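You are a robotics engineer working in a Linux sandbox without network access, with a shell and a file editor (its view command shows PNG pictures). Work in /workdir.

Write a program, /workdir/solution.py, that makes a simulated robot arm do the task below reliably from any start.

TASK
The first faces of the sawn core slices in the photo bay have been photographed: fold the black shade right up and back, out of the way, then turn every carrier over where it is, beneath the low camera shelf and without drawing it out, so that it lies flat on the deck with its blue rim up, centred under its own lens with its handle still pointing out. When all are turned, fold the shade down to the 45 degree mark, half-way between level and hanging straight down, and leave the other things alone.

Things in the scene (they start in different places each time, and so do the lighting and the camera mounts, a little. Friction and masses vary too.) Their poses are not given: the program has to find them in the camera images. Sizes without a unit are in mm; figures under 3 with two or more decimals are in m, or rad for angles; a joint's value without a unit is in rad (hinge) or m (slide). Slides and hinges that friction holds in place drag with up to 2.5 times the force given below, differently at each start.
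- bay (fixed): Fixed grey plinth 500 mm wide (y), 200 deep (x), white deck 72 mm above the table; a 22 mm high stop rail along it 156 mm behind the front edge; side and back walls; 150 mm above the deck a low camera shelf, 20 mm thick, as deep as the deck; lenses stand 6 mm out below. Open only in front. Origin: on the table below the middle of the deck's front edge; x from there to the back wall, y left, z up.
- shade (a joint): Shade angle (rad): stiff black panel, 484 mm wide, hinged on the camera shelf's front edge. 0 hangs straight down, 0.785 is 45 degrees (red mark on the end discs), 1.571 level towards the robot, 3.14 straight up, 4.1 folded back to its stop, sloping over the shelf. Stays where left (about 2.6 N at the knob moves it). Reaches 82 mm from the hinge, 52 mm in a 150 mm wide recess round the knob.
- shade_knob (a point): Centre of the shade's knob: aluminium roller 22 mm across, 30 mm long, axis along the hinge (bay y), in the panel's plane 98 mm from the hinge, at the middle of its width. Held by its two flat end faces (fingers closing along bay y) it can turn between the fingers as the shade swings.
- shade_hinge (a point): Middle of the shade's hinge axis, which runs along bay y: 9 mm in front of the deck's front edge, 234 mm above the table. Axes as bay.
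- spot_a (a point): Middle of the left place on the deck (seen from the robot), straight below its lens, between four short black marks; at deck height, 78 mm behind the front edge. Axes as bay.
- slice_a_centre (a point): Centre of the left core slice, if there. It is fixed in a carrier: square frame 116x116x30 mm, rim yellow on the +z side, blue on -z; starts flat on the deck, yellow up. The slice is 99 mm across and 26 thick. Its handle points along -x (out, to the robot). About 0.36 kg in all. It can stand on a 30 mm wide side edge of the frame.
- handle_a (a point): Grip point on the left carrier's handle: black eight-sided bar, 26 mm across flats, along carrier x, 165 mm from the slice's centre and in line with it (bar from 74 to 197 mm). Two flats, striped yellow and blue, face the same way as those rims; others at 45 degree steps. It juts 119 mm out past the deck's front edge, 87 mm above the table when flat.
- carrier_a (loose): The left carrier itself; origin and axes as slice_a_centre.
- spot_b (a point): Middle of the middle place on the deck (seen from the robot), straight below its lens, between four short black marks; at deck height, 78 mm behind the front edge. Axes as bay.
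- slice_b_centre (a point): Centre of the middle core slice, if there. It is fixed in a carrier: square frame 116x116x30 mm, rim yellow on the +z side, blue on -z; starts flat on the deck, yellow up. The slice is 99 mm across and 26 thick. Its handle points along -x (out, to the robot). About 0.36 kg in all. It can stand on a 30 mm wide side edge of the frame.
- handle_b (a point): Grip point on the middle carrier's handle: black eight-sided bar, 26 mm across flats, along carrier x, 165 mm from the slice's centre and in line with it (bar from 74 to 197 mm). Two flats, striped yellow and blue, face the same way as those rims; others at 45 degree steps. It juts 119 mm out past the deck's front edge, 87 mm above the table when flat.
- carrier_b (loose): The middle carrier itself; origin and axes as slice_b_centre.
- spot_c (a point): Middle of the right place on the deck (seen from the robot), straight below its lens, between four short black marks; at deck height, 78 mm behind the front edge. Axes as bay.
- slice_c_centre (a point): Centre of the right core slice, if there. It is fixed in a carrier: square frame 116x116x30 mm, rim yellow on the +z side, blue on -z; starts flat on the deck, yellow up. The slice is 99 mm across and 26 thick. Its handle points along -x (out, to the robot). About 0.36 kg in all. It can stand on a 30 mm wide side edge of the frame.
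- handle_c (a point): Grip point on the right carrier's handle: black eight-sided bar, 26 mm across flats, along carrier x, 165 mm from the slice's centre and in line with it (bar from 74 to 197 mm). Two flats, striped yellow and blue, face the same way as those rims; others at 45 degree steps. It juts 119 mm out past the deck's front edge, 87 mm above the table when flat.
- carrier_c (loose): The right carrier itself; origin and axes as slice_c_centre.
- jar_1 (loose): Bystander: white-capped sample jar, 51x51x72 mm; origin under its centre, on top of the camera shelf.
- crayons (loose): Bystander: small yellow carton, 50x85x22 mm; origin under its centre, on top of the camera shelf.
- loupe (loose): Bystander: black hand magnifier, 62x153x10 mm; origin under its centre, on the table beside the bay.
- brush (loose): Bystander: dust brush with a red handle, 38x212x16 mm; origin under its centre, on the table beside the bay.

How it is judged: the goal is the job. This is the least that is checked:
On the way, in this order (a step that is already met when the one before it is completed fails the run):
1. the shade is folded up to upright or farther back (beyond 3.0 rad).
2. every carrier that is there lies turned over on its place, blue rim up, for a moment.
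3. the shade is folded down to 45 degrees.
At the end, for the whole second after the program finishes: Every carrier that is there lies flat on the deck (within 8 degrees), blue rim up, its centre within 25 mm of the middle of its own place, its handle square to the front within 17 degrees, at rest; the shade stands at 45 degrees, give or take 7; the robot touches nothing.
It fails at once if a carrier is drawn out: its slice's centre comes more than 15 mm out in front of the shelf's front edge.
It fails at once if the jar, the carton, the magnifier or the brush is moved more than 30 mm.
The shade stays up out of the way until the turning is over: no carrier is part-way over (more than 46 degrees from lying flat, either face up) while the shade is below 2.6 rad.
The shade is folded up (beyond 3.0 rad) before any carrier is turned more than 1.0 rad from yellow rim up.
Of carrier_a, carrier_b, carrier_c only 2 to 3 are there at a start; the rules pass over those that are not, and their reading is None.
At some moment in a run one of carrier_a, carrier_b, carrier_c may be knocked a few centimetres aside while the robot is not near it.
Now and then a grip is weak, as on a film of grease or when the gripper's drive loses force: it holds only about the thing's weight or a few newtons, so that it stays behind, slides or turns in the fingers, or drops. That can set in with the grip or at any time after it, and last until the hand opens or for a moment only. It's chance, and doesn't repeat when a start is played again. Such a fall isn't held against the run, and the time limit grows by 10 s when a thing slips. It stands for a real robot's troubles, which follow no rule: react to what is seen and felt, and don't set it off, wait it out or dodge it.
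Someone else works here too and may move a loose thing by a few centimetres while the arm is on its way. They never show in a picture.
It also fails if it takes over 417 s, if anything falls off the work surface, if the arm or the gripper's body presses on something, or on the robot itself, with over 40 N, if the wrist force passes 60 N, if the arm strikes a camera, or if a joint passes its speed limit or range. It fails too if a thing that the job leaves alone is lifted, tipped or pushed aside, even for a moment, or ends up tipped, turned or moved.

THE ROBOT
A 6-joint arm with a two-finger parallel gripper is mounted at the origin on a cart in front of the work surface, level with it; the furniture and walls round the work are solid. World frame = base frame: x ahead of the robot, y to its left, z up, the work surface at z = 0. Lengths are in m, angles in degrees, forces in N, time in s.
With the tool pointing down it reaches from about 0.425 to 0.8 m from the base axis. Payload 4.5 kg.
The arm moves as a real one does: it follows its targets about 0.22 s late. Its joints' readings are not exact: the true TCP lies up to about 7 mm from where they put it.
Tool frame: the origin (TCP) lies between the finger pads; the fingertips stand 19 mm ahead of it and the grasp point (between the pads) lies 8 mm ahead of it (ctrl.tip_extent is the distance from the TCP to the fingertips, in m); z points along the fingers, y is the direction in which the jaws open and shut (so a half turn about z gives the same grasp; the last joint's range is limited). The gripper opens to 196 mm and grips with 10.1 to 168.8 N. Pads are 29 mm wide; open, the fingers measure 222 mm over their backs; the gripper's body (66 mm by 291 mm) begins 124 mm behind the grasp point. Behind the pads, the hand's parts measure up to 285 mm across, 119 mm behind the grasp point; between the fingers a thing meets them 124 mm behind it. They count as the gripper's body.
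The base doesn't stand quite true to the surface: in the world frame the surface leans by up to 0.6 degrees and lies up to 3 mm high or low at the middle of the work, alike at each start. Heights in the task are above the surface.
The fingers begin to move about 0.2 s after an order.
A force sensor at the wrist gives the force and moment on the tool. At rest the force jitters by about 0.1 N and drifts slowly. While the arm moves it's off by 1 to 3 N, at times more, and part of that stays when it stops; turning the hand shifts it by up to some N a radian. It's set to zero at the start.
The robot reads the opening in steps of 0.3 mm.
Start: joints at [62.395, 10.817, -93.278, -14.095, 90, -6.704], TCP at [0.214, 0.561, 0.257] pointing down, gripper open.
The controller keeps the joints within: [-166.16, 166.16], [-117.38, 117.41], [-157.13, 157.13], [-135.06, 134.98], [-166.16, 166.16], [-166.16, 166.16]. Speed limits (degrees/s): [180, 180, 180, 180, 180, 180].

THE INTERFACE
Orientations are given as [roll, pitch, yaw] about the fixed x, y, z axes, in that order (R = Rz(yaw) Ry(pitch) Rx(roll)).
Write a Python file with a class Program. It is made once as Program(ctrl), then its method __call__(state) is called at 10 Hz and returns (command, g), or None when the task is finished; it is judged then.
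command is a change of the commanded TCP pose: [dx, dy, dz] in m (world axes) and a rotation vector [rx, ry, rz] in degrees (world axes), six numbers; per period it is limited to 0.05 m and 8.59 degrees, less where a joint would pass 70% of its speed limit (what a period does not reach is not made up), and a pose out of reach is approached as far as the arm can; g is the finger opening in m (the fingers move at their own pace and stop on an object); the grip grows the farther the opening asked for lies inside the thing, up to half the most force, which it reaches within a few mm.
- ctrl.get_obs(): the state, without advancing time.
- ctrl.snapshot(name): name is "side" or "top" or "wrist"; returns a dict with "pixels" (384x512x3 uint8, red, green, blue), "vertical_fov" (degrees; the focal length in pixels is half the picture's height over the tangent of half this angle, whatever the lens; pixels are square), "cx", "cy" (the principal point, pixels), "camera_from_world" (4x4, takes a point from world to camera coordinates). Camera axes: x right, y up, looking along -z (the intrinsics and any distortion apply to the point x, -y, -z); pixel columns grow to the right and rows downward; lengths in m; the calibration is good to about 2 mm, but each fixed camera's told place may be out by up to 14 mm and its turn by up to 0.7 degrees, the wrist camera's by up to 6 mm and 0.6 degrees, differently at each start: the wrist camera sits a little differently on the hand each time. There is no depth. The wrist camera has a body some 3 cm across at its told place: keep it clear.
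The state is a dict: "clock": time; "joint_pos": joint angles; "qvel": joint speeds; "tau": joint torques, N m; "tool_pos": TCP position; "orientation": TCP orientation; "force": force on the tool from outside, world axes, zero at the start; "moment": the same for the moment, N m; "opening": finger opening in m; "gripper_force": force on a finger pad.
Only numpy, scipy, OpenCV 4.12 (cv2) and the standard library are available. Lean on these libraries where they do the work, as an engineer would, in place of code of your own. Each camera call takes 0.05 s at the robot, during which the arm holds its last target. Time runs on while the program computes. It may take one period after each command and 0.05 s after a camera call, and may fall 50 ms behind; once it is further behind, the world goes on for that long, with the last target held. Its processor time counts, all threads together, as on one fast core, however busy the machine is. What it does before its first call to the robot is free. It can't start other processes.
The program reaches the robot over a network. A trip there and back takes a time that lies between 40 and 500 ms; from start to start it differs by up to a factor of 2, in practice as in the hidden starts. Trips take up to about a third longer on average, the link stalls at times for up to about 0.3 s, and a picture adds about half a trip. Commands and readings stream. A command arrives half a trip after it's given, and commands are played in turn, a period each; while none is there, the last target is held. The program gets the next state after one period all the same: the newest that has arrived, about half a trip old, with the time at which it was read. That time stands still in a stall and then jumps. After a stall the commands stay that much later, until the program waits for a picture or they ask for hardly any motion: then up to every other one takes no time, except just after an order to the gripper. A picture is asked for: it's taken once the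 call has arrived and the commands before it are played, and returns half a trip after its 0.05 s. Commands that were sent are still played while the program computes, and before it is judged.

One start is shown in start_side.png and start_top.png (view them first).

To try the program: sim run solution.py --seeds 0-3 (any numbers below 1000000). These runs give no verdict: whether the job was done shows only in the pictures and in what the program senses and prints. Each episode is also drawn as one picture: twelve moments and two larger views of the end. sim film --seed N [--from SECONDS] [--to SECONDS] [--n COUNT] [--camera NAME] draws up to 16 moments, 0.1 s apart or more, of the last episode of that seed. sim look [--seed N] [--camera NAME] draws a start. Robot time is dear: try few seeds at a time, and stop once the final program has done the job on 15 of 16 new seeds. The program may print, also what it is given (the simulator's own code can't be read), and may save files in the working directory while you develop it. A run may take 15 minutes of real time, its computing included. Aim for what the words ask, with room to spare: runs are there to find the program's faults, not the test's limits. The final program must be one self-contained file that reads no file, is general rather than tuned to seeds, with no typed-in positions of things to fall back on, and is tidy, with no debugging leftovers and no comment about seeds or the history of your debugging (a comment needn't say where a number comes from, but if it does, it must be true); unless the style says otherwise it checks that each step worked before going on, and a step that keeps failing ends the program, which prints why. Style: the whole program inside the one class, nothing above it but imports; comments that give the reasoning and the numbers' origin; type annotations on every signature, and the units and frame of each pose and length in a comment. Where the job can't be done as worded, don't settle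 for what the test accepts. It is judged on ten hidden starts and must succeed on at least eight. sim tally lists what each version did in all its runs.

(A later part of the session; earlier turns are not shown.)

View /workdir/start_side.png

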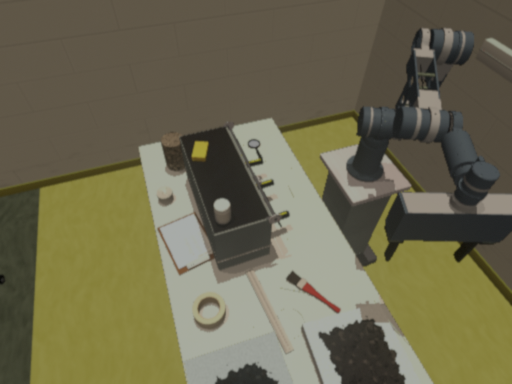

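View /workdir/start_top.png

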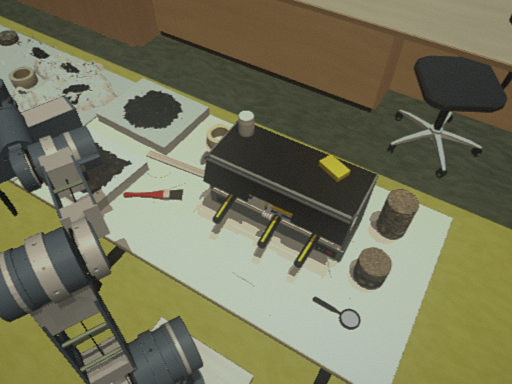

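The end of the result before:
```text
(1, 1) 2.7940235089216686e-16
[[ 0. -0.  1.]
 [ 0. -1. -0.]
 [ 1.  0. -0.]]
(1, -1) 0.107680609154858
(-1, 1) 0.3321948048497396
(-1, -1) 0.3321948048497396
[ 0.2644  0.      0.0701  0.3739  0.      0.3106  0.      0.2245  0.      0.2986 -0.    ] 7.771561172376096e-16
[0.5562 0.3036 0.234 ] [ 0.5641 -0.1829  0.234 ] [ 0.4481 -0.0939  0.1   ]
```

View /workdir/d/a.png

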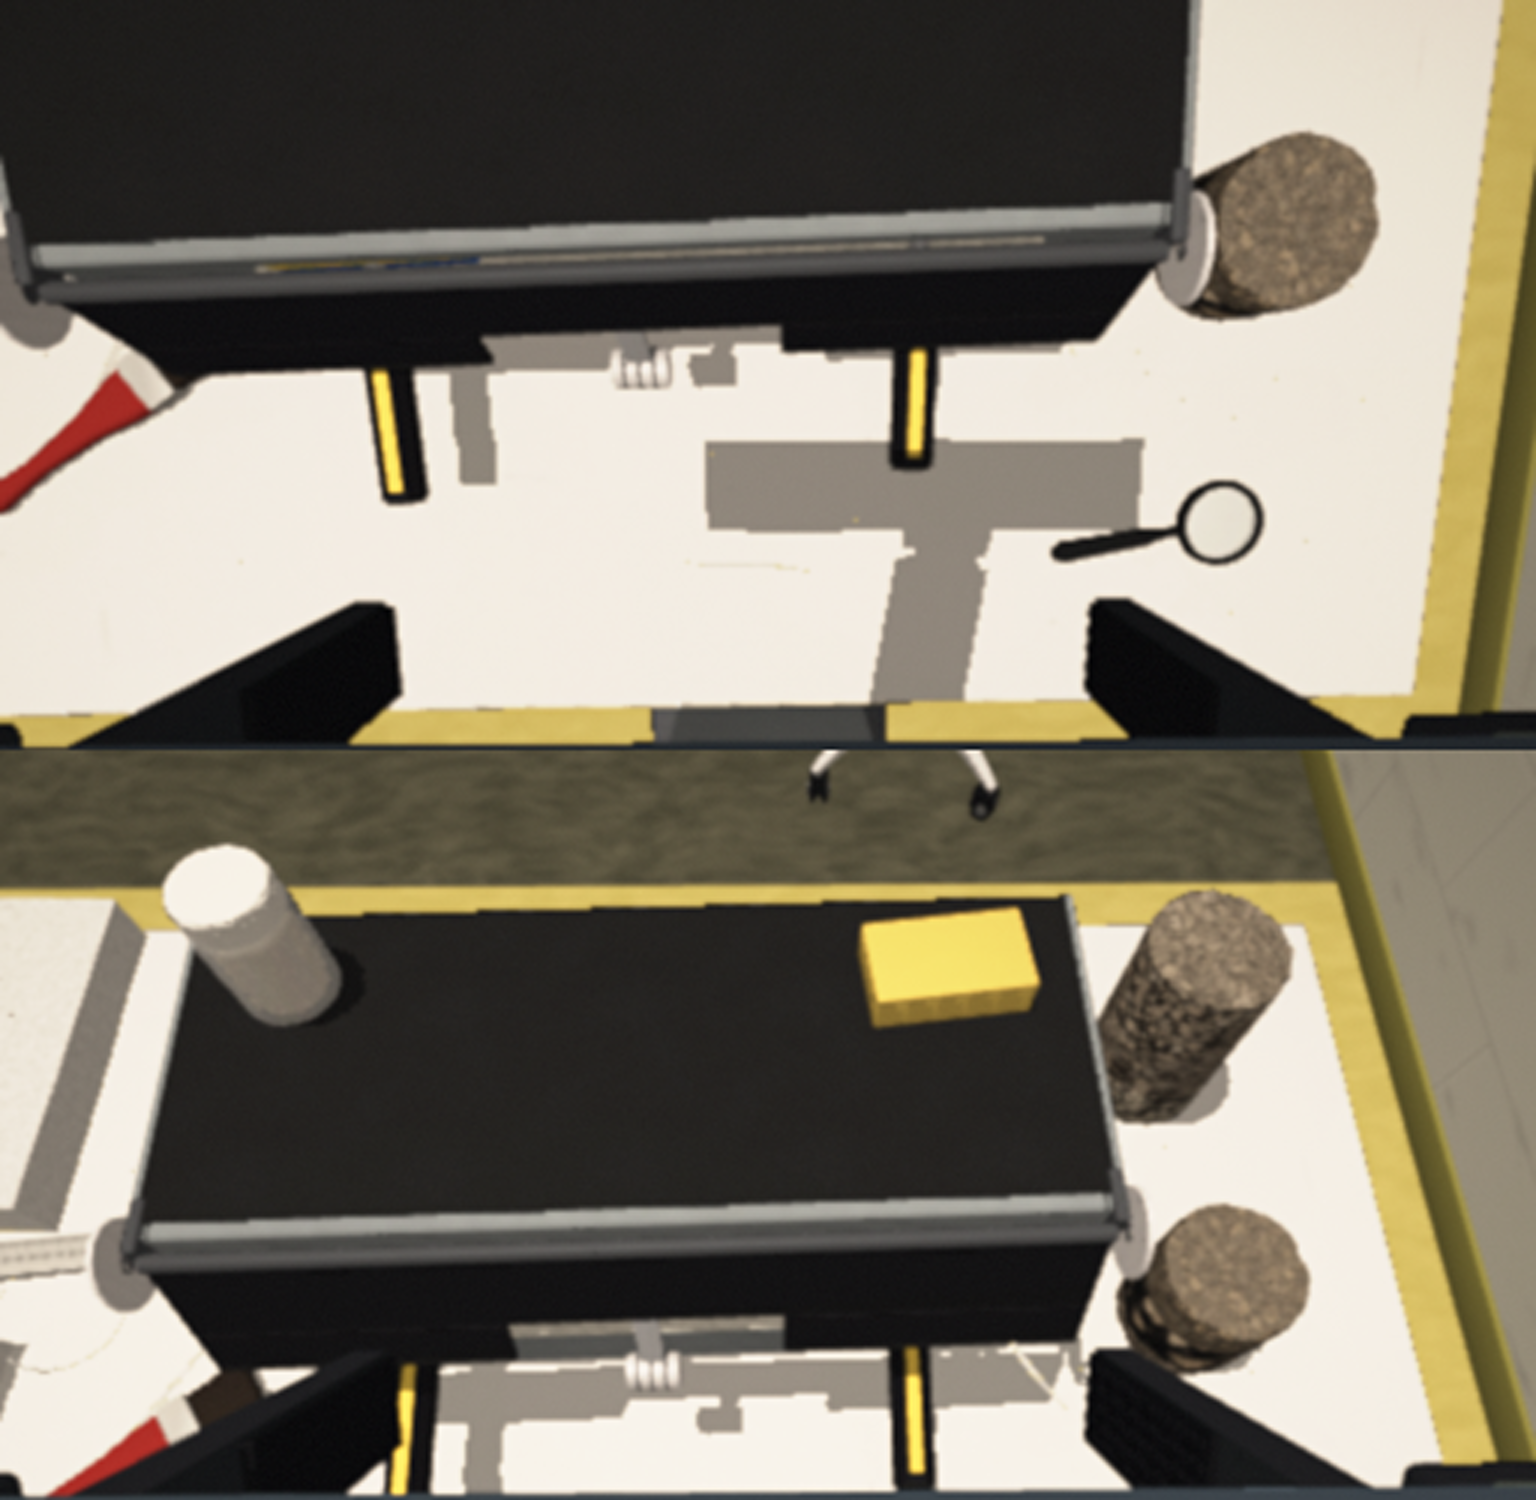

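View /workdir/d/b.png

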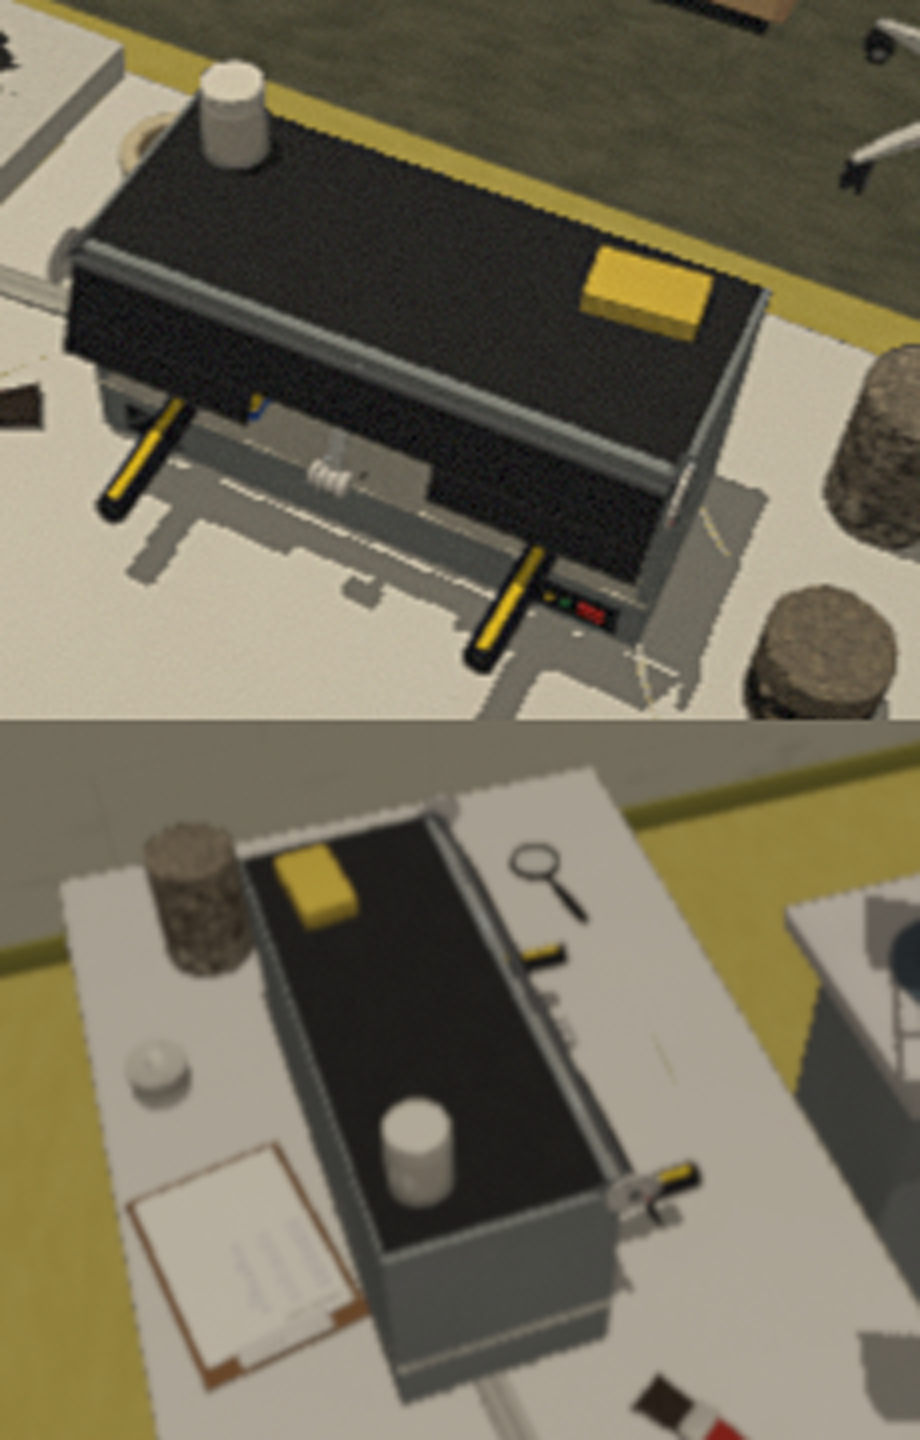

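```bash
cd /workdir; cat > lib.py <<'E'
import numpy as np,pickle,cv2
from scipy.spatial.transform import Rotation as R
np.set_printoptions(precision=4,suppress=True,linewidth=170)
def rot(a,t): return R.from_euler(a,t,degrees=True).as_matrix()
def ik(p,M):
    z=M[:,2];w=p-.2986*z;r=np.hypot(*w[:2]);q1=np.arctan2(w[1],w[0])-np.arcsin(.0701/r)
    R1=rot('z',np.degrees(q1));zl=R1.T@z;wl=R1.T@w
    s=np.arctan2(-zl[2],zl[0]);q5=np.arcsin(zl[1])
    a=wl[0]-.2245*np.sin(s);b=wl[2]-.2644-.2245*np.cos(s)
    c=(a*a+b*b-.3739**2-.3106**2)/(2*.3739*.3106);e=np.arccos(np.clip(c,-1,1))
    q2=np.arctan2(a,b)-np.arctan2(.3106*np.sin(e),.3739+.3106*np.cos(e))
    x=(R1@rot('y',np.degrees(s))@rot('z',np.degrees(q5))).T@M[:,0]
    return np.r_[np.degrees([q1,q2,-e,s-q2-e,q5+np.pi/2,np.arctan2(-x[1],x[2])]),a*1000,b*1000]
def tool(roll,tilt,yaw=0): return rot('z',yaw)@rot('x',roll)@rot('y',-tilt)@rot('x',180)
if __name__=='__main__':
    print(ik(np.array([.434,.0005,.4075]),rot('xyz',[-156.767,-27.6733,-12.105])))
    for x in(.44,.47):
      for y in(-.1,.06,.22):
        for t in(10,15,20):
            print(x,y,t,*[ik(np.array([x,y,z]),tool(r,t))[[2,3,6,7]].round() for r,z in((-45,.09),(-22,.12),(0,.135),(22,.12),(45,.09))])
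    for p,r,t in(([.45,.17,.39],-20,22),([.45,.04,.42],0,24),([.45,-.1,.39],20,22),([.46,.04,.3],0,15)): print(ik(np.array(p),tool(r,t)))
E
python3 lib.py
cat > probe2.py <<'E'
import numpy as np, pickle,os
from scipy.spatial.transform import Rotation as R
def rot(a,t): return R.from_euler(a,t,degrees=True).as_matrix()
def tool(roll,tilt,yaw=0): return rot('z',yaw)@rot('x',roll)@rot('y',-tilt)@rot('x',180)
class Program:
    def __init__(s,ctrl):
        s.c=ctrl; s.g=s.run(); s.sn=[]
    def __call__(s,st):
        s.st=st
        try: return next(s.g)
        except StopIteration:
            n='d/s_%d.pkl'%(s.sn[0]['top']['cx']*1e4);print(n)
            pickle.dump(s.sn,open(n,'wb')); return None
    def snap(s,ns):
        d={n:s.c.snapshot(n) for n in ns}; d['st']=s.c.get_obs(); s.sn.append(d); return d
    def mv(s,p,M,n,g=0.196):
        d=np.r_[p-s.p,R.from_matrix(M@s.M.T).as_rotvec(degrees=True)];s.p=np.array(p);s.M=M
        for w in np.diff(.5-.5*np.cos(np.linspace(0,np.pi,n+1))): yield d*w,g
        for i in range(6): yield np.zeros(6),g
        s.snap(['wrist'])
    def run(s):
        s.p=s.st['tool_pos'];s.M=rot('xyz',s.st['orientation'])
        s.snap(['side','top','wrist'])
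        yield from s.mv([.45,.17,.39],tool(-20,22),25)
        yield from s.mv([.45,.04,.42],tool(0,24),12)
        yield from s.mv([.45,-.1,.39],tool(20,22),12)
        yield from s.mv([.46,.04,.36],tool(0,0),14,.06)
E
```

```text
[ -30.7732  -38.4942 -124.6409  -15.0105  120.6852  -19.246    77.169   313.5137]
0.44 -0.1 10 [-152. -105.  175.   -0.] [-151.  -85.  164.   74.] [-145.  -61.  173.  129.] [-137.  -41.  212.  150.] [-124.  -17.  294.  142.]
0.44 -0.1 15 [-155. -128.  155.  -32.] [-157. -103.  144.   48.] [-150.  -73.  151.  107.] [-142.  -50.  188.  131.] [-130.  -24.  267.  130.]
0.44 -0.1 20 [-156. -150.  139.  -65.] [-161. -125.  127.   21.] [-156.  -87.  132.   82.] [-148.  -60.  165.  110.] [-135.  -31.  240.  115.]
0.44 0.06 10 [-137.  -51.  247.   81.] [-143.  -63.  194.  109.] [-146.  -63.  165.  126.] [-148.  -60.  161.  115.] [-145.  -46.  194.   97.]
0.44 0.06 15 [-143.  -66.  220.   56.] [-149.  -77.  172.   84.] [-152.  -76.  144.  101.] [-154.  -74.  137.   91.] [-151.  -59.  164.   75.]
0.44 0.06 20 [-148.  -83.  195.   27.] [-155.  -94.  153.   57.] [-158.  -93.  125.   74.] [-160.  -93.  115.   64.] [-158.  -77.  135.   51.]
0.44 0.22 10 [-111.  -19.  370.  128.] [-126.  -44.  281.  141.] [-138.  -61.  219.  128.] [-149.  -82.  178.   78.] [-155. -102.  158.   12.]
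0.44 0.22 15 [-117.  -28.  344.  111.] [-132.  -54.  260.  120.] [-143.  -73.  201.  105.] [-154.  -99.  160.   52.] [-159. -127.  137.  -20.]
0.44 0.22 20 [-123.  -37.  319.   92.] [-137.  -65.  240.   96.] [-148.  -86.  184.   80.] [-158. -118.  145.   25.] [-161. -152.  120.  -53.]
0.47 -0.1 10 [-147. -100.  204.   -2.] [-146.  -83.  194.   75.] [-140.  -61.  203.  129.] [-133.  -43.  239.  146.] [-121.  -19.  315.  137.]
0.47 -0.1 15 [-150. -121.  185.  -33.] [-151.  -99.  175.   49.] [-146.  -73.  181.  106.] [-139.  -52.  214.  126.] [-127.  -26.  287.  122.]
0.47 -0.1 20 [-151. -140.  169.  -66.] [-155. -117.  157.   22.] [-151.  -87.  161.   81.] [-144.  -63.  191.  104.] [-133.  -35.  259.  106.]
0.47 0.06 10 [-133.  -52.  271.   75.] [-139.  -63.  222.  108.] [-142.  -63.  195.  126.] [-144.  -61.  191.  113.] [-141.  -48.  221.   90.]
0.47 0.06 15 [-139.  -67.  244.   49.] [-145.  -77.  201.   82.] [-147.  -76.  174.  101.] [-150.  -75.  168.   88.] [-147.  -62.  191.   67.]
0.47 0.06 20 [-144.  -84.  220.   19.] [-150.  -93.  181.   55.] [-153.  -92.  155.   74.] [-155.  -92.  146.   61.] [-154.  -80.  163.   40.]
0.47 0.22 10 [-108.  -20.  388.  123.] [-123.  -44.  304.  138.] [-133.  -61.  246.  128.] [-144.  -80.  208.   78.] [-150.  -97.  189.    9.]
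0.47 0.22 15 [-114.  -29.  362.  105.] [-128.  -54.  282.  116.] [-138.  -72.  227.  104.] [-148.  -95.  189.   53.] [-153. -119.  168.  -22.]
0.47 0.22 20 [-120.  -40.  336.   84.] [-133.  -65.  263.   92.] [-143.  -85.  210.   79.] [-152. -112.  173.   26.] [-155. -141.  152.  -55.]
[  28.6579  -16.5465 -109.7324  -14.6464   62.7469   21.9449  203.6357  341.1544]
[  -5.2863  -30.8852 -117.8369  -20.8612   92.1476   -4.8316  118.2306  337.3968]
[ -40.2817  -23.5683 -109.4452   -1.1718  118.9548  -34.9876  160.2949  365.0429]
[  -4.5296  -21.7097 -126.8817  -30.1272   91.1712   -4.3759  161.4666  266.09  ]
```

```bash
cd /workdir; sim run probe2.py --seeds 0-7 | grep -v -e drawn -e printed | tee d/o.txt; i=0; for f in $(grep -o 'd/s_.*pkl' d/o.txt); do mv $f d/sv$i.pkl; i=$((i+1)); done
python3 -c "
from lib import *
S=[pickle.load(open(f'd/sv{i}.pkl','rb')) for i in range(8)]
cv2.imwrite('d/a.png',np.vstack([np.hstack([d['wrist']['pixels'][:255] for d in s[1:]]) for s in S])[:,:,::-1])
cv2.imwrite('d/b.png',np.vstack([np.hstack([s[0]['top']['pixels'] for s in S[k:k+4]]) for k in (0,4)])[:,:,::-1])
for s in S:
  d=s[2];T=np.eye(4);T[:3,:3]=rot('xyz',d['st']['orientation']);T[:3,3]=d['st']['tool_pos'];X=np.linalg.inv(T)@np.linalg.inv(d['wrist']['camera_from_world']);print(X[:3,3],X[:3,2],{k:v for k,v in d['wrist'].items() if np.ndim(v)<2})
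"
```

View /workdir/d/a.png

View /workdir/d/b.png

```text
seed 0: ran (13.32 s)
  peaks (forces smoothed over 0.04 s; joint_speed as a share of its limit): {'wrist_N': 1.33, 'joint_speed': 0.25}
    d/s_2539062.pkl
seed 1: ran (12.97 s)
  peaks (forces smoothed over 0.04 s; joint_speed as a share of its limit): {'wrist_N': 1.33, 'joint_speed': 0.25}
    d/s_2539062.pkl
seed 2: ran (13.41 s)
  peaks (forces smoothed over 0.04 s; joint_speed as a share of its limit): {'wrist_N': 1.33, 'joint_speed': 0.25}
    d/s_2539062.pkl
seed 3: ran (13.09 s)
  peaks (forces smoothed over 0.04 s; joint_speed as a share of its limit): {'wrist_N': 1.33, 'joint_speed': 0.25}
    d/s_2539062.pkl
seed 4: ran (13.5 s)
  peaks (forces smoothed over 0.04 s; joint_speed as a share of its limit): {'wrist_N': 1.3, 'joint_speed': 0.25}
    d/s_2539062.pkl
seed 5: ran (12.23 s)
  peaks (forces smoothed over 0.04 s; joint_speed as a share of its limit): {'wrist_N': 1.32, 'joint_speed': 0.25}
    d/s_2539062.pkl
seed 6: ran (13.22 s)
  peaks (forces smoothed over 0.04 s; joint_speed as a share of its limit): {'wrist_N': 1.31, 'joint_speed': 0.25}
    d/s_2539062.pkl
seed 7: ran (13.17 s)
  peaks (forces smoothed over 0.04 s; joint_speed as a share of its limit): {'wrist_N': 1.33, 'joint_speed': 0.24}
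    d/s_2539062.pkl
8 run
mv: cannot stat 'd/s_2539062.pkl': No such file or directory
mv: cannot stat 'd/s_2539062.pkl': No such file or directory
mv: cannot stat 'd/s_2539062.pkl': No such file or directory
mv: cannot stat 'd/s_2539062.pkl': No such file or directory
mv: cannot stat 'd/s_2539062.pkl': No such file or directory
mv: cannot stat 'd/s_2539062.pkl': No such file or directory
mv: cannot stat 'd/s_2539062.pkl': No such file or directory
Traceback (most recent call last):
  File "<string>", line 3, in <module>
    S=[pickle.load(open(f'd/sv{i}.pkl','rb')) for i in range(8)]
                   ~~~~^^^^^^^^^^^^^^^^^^^^^
FileNotFoundError: [Errno 2] No such file or directory: 'd/sv1.pkl'
```

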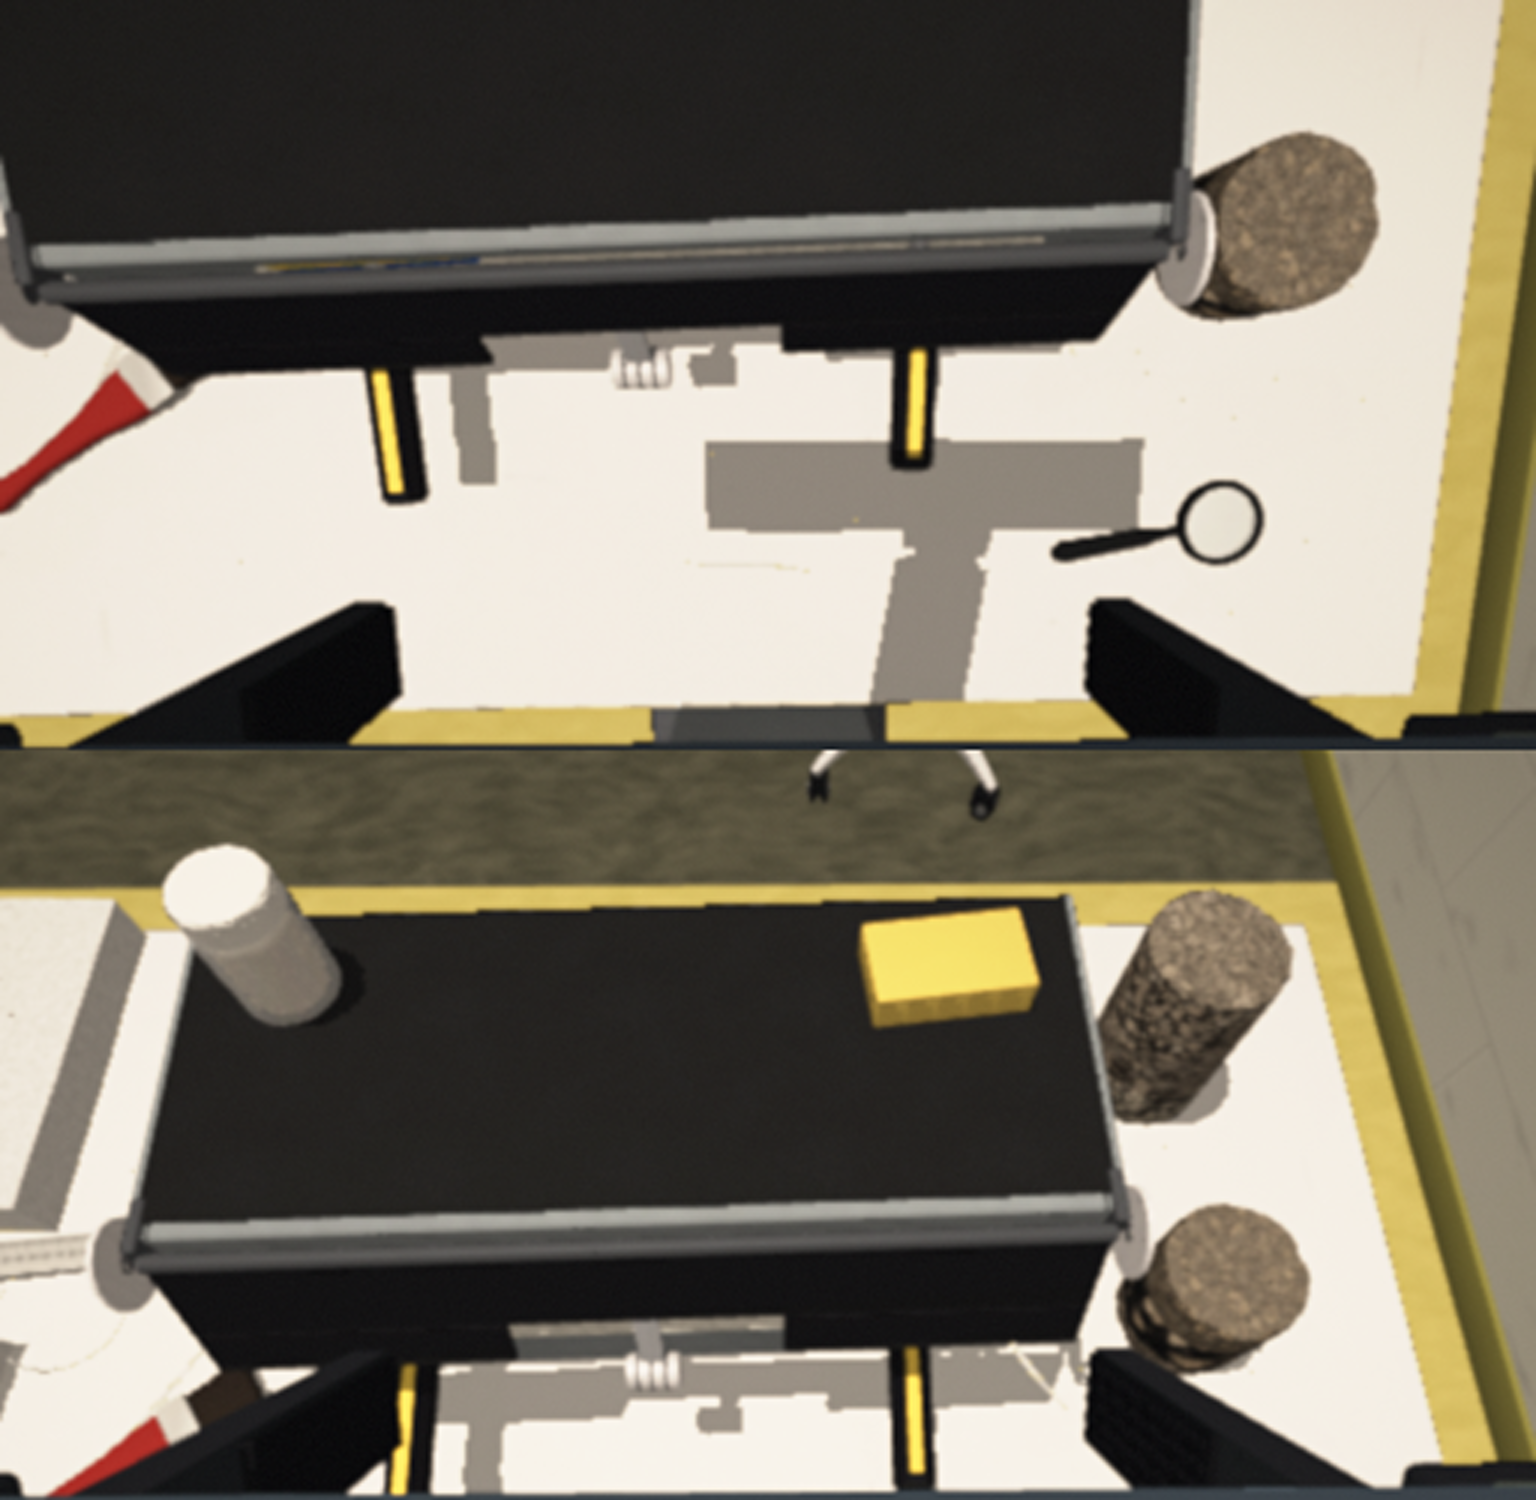

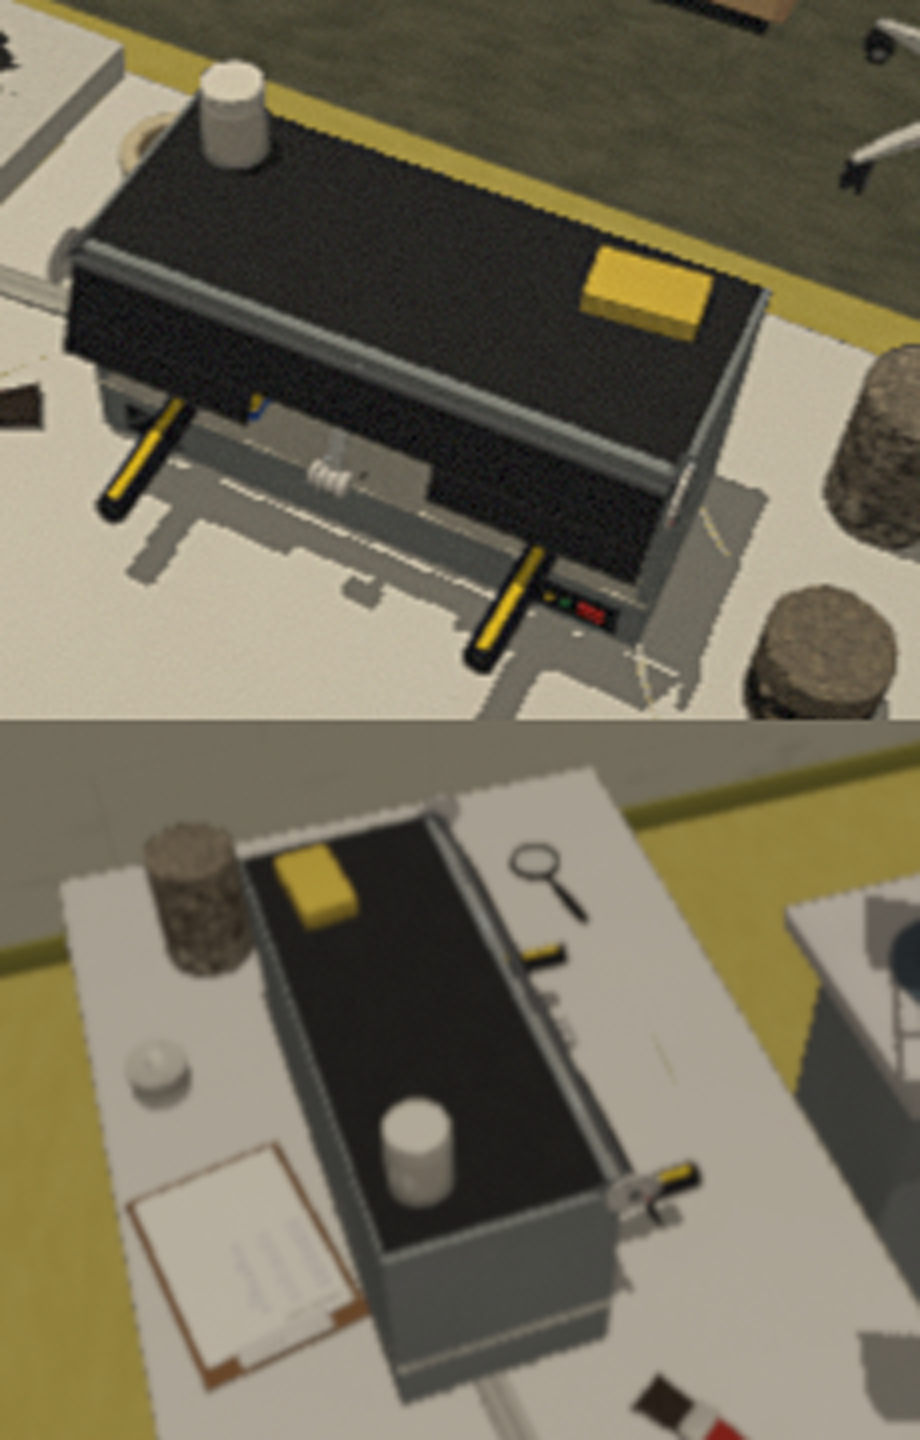

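```bash
cd /workdir; mv d/sv0.pkl d/sv5.pkl; sed -i "s/(s.sn\[0\]\['top'\]\['cx'\]\*1e4)/int(s.sn[0]['top']['pixels'].sum())/" probe2.py; sim run probe2.py --seeds 0-4 > d/o.txt; i=0; for f in $(grep -o 'd/s_.*pkl' d/o.txt); do mv $f d/sv$i.pkl; i=$((i+1)); done
python3 -c "
from lib import *
S=[pickle.load(open(f'd/sv{i}.pkl','rb')) for i in range(6)]
cv2.imwrite('d/a.png',np.vstack([np.hstack([d['wrist']['pixels'][:265] for d in s[1:]]) for s in S])[:,:,::-1])
cv2.imwrite('d/b.png',np.vstack([np.hstack([s[0]['top']['pixels'] for s in S[k:k+3]]) for k in (0,3)])[:,:,::-1])
for s in S:
  d=s[2];T=np.eye(4);T[:3,:3]=rot('xyz',d['st']['orientation']);T[:3,3]=d['st']['tool_pos'];X=np.linalg.inv(T)@np.linalg.inv(d['wrist']['camera_from_world']);print(X[:3,3],X[:3,2],{k:v for k,v in d['wrist'].items() if np.ndim(v)<2})
"
```

View /workdir/d/a.png

View /workdir/d/b.png

```text
[ 0.0731  0.0116 -0.2273] [ 0.2008 -0.0006 -0.9796] {'vertical_fov': 66.24389919797612, 'cx': 258.2375286394182, 'cy': 185.31619922739816}
[ 0.0731  0.0116 -0.2273] [ 0.2008 -0.0005 -0.9796] {'vertical_fov': 66.24389919797612, 'cx': 258.2375286394182, 'cy': 185.31619922739816}
[ 0.073   0.0116 -0.2271] [ 0.2011 -0.0005 -0.9796] {'vertical_fov': 66.24389919797612, 'cx': 258.2375286394182, 'cy': 185.31619922739816}
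[ 0.0731  0.0116 -0.2273] [ 0.2008 -0.0006 -0.9796] {'vertical_fov': 66.24389919797612, 'cx': 258.2375286394182, 'cy': 185.31619922739816}
[ 0.0731  0.0116 -0.2273] [ 0.2008 -0.0006 -0.9796] {'vertical_fov': 66.24389919797612, 'cx': 258.2375286394182, 'cy': 185.31619922739816}
[ 0.0731  0.0116 -0.2273] [ 0.2008 -0.0006 -0.9796] {'vertical_fov': 66.24389919797612, 'cx': 258.2375286394182, 'cy': 185.31619922739816}
```

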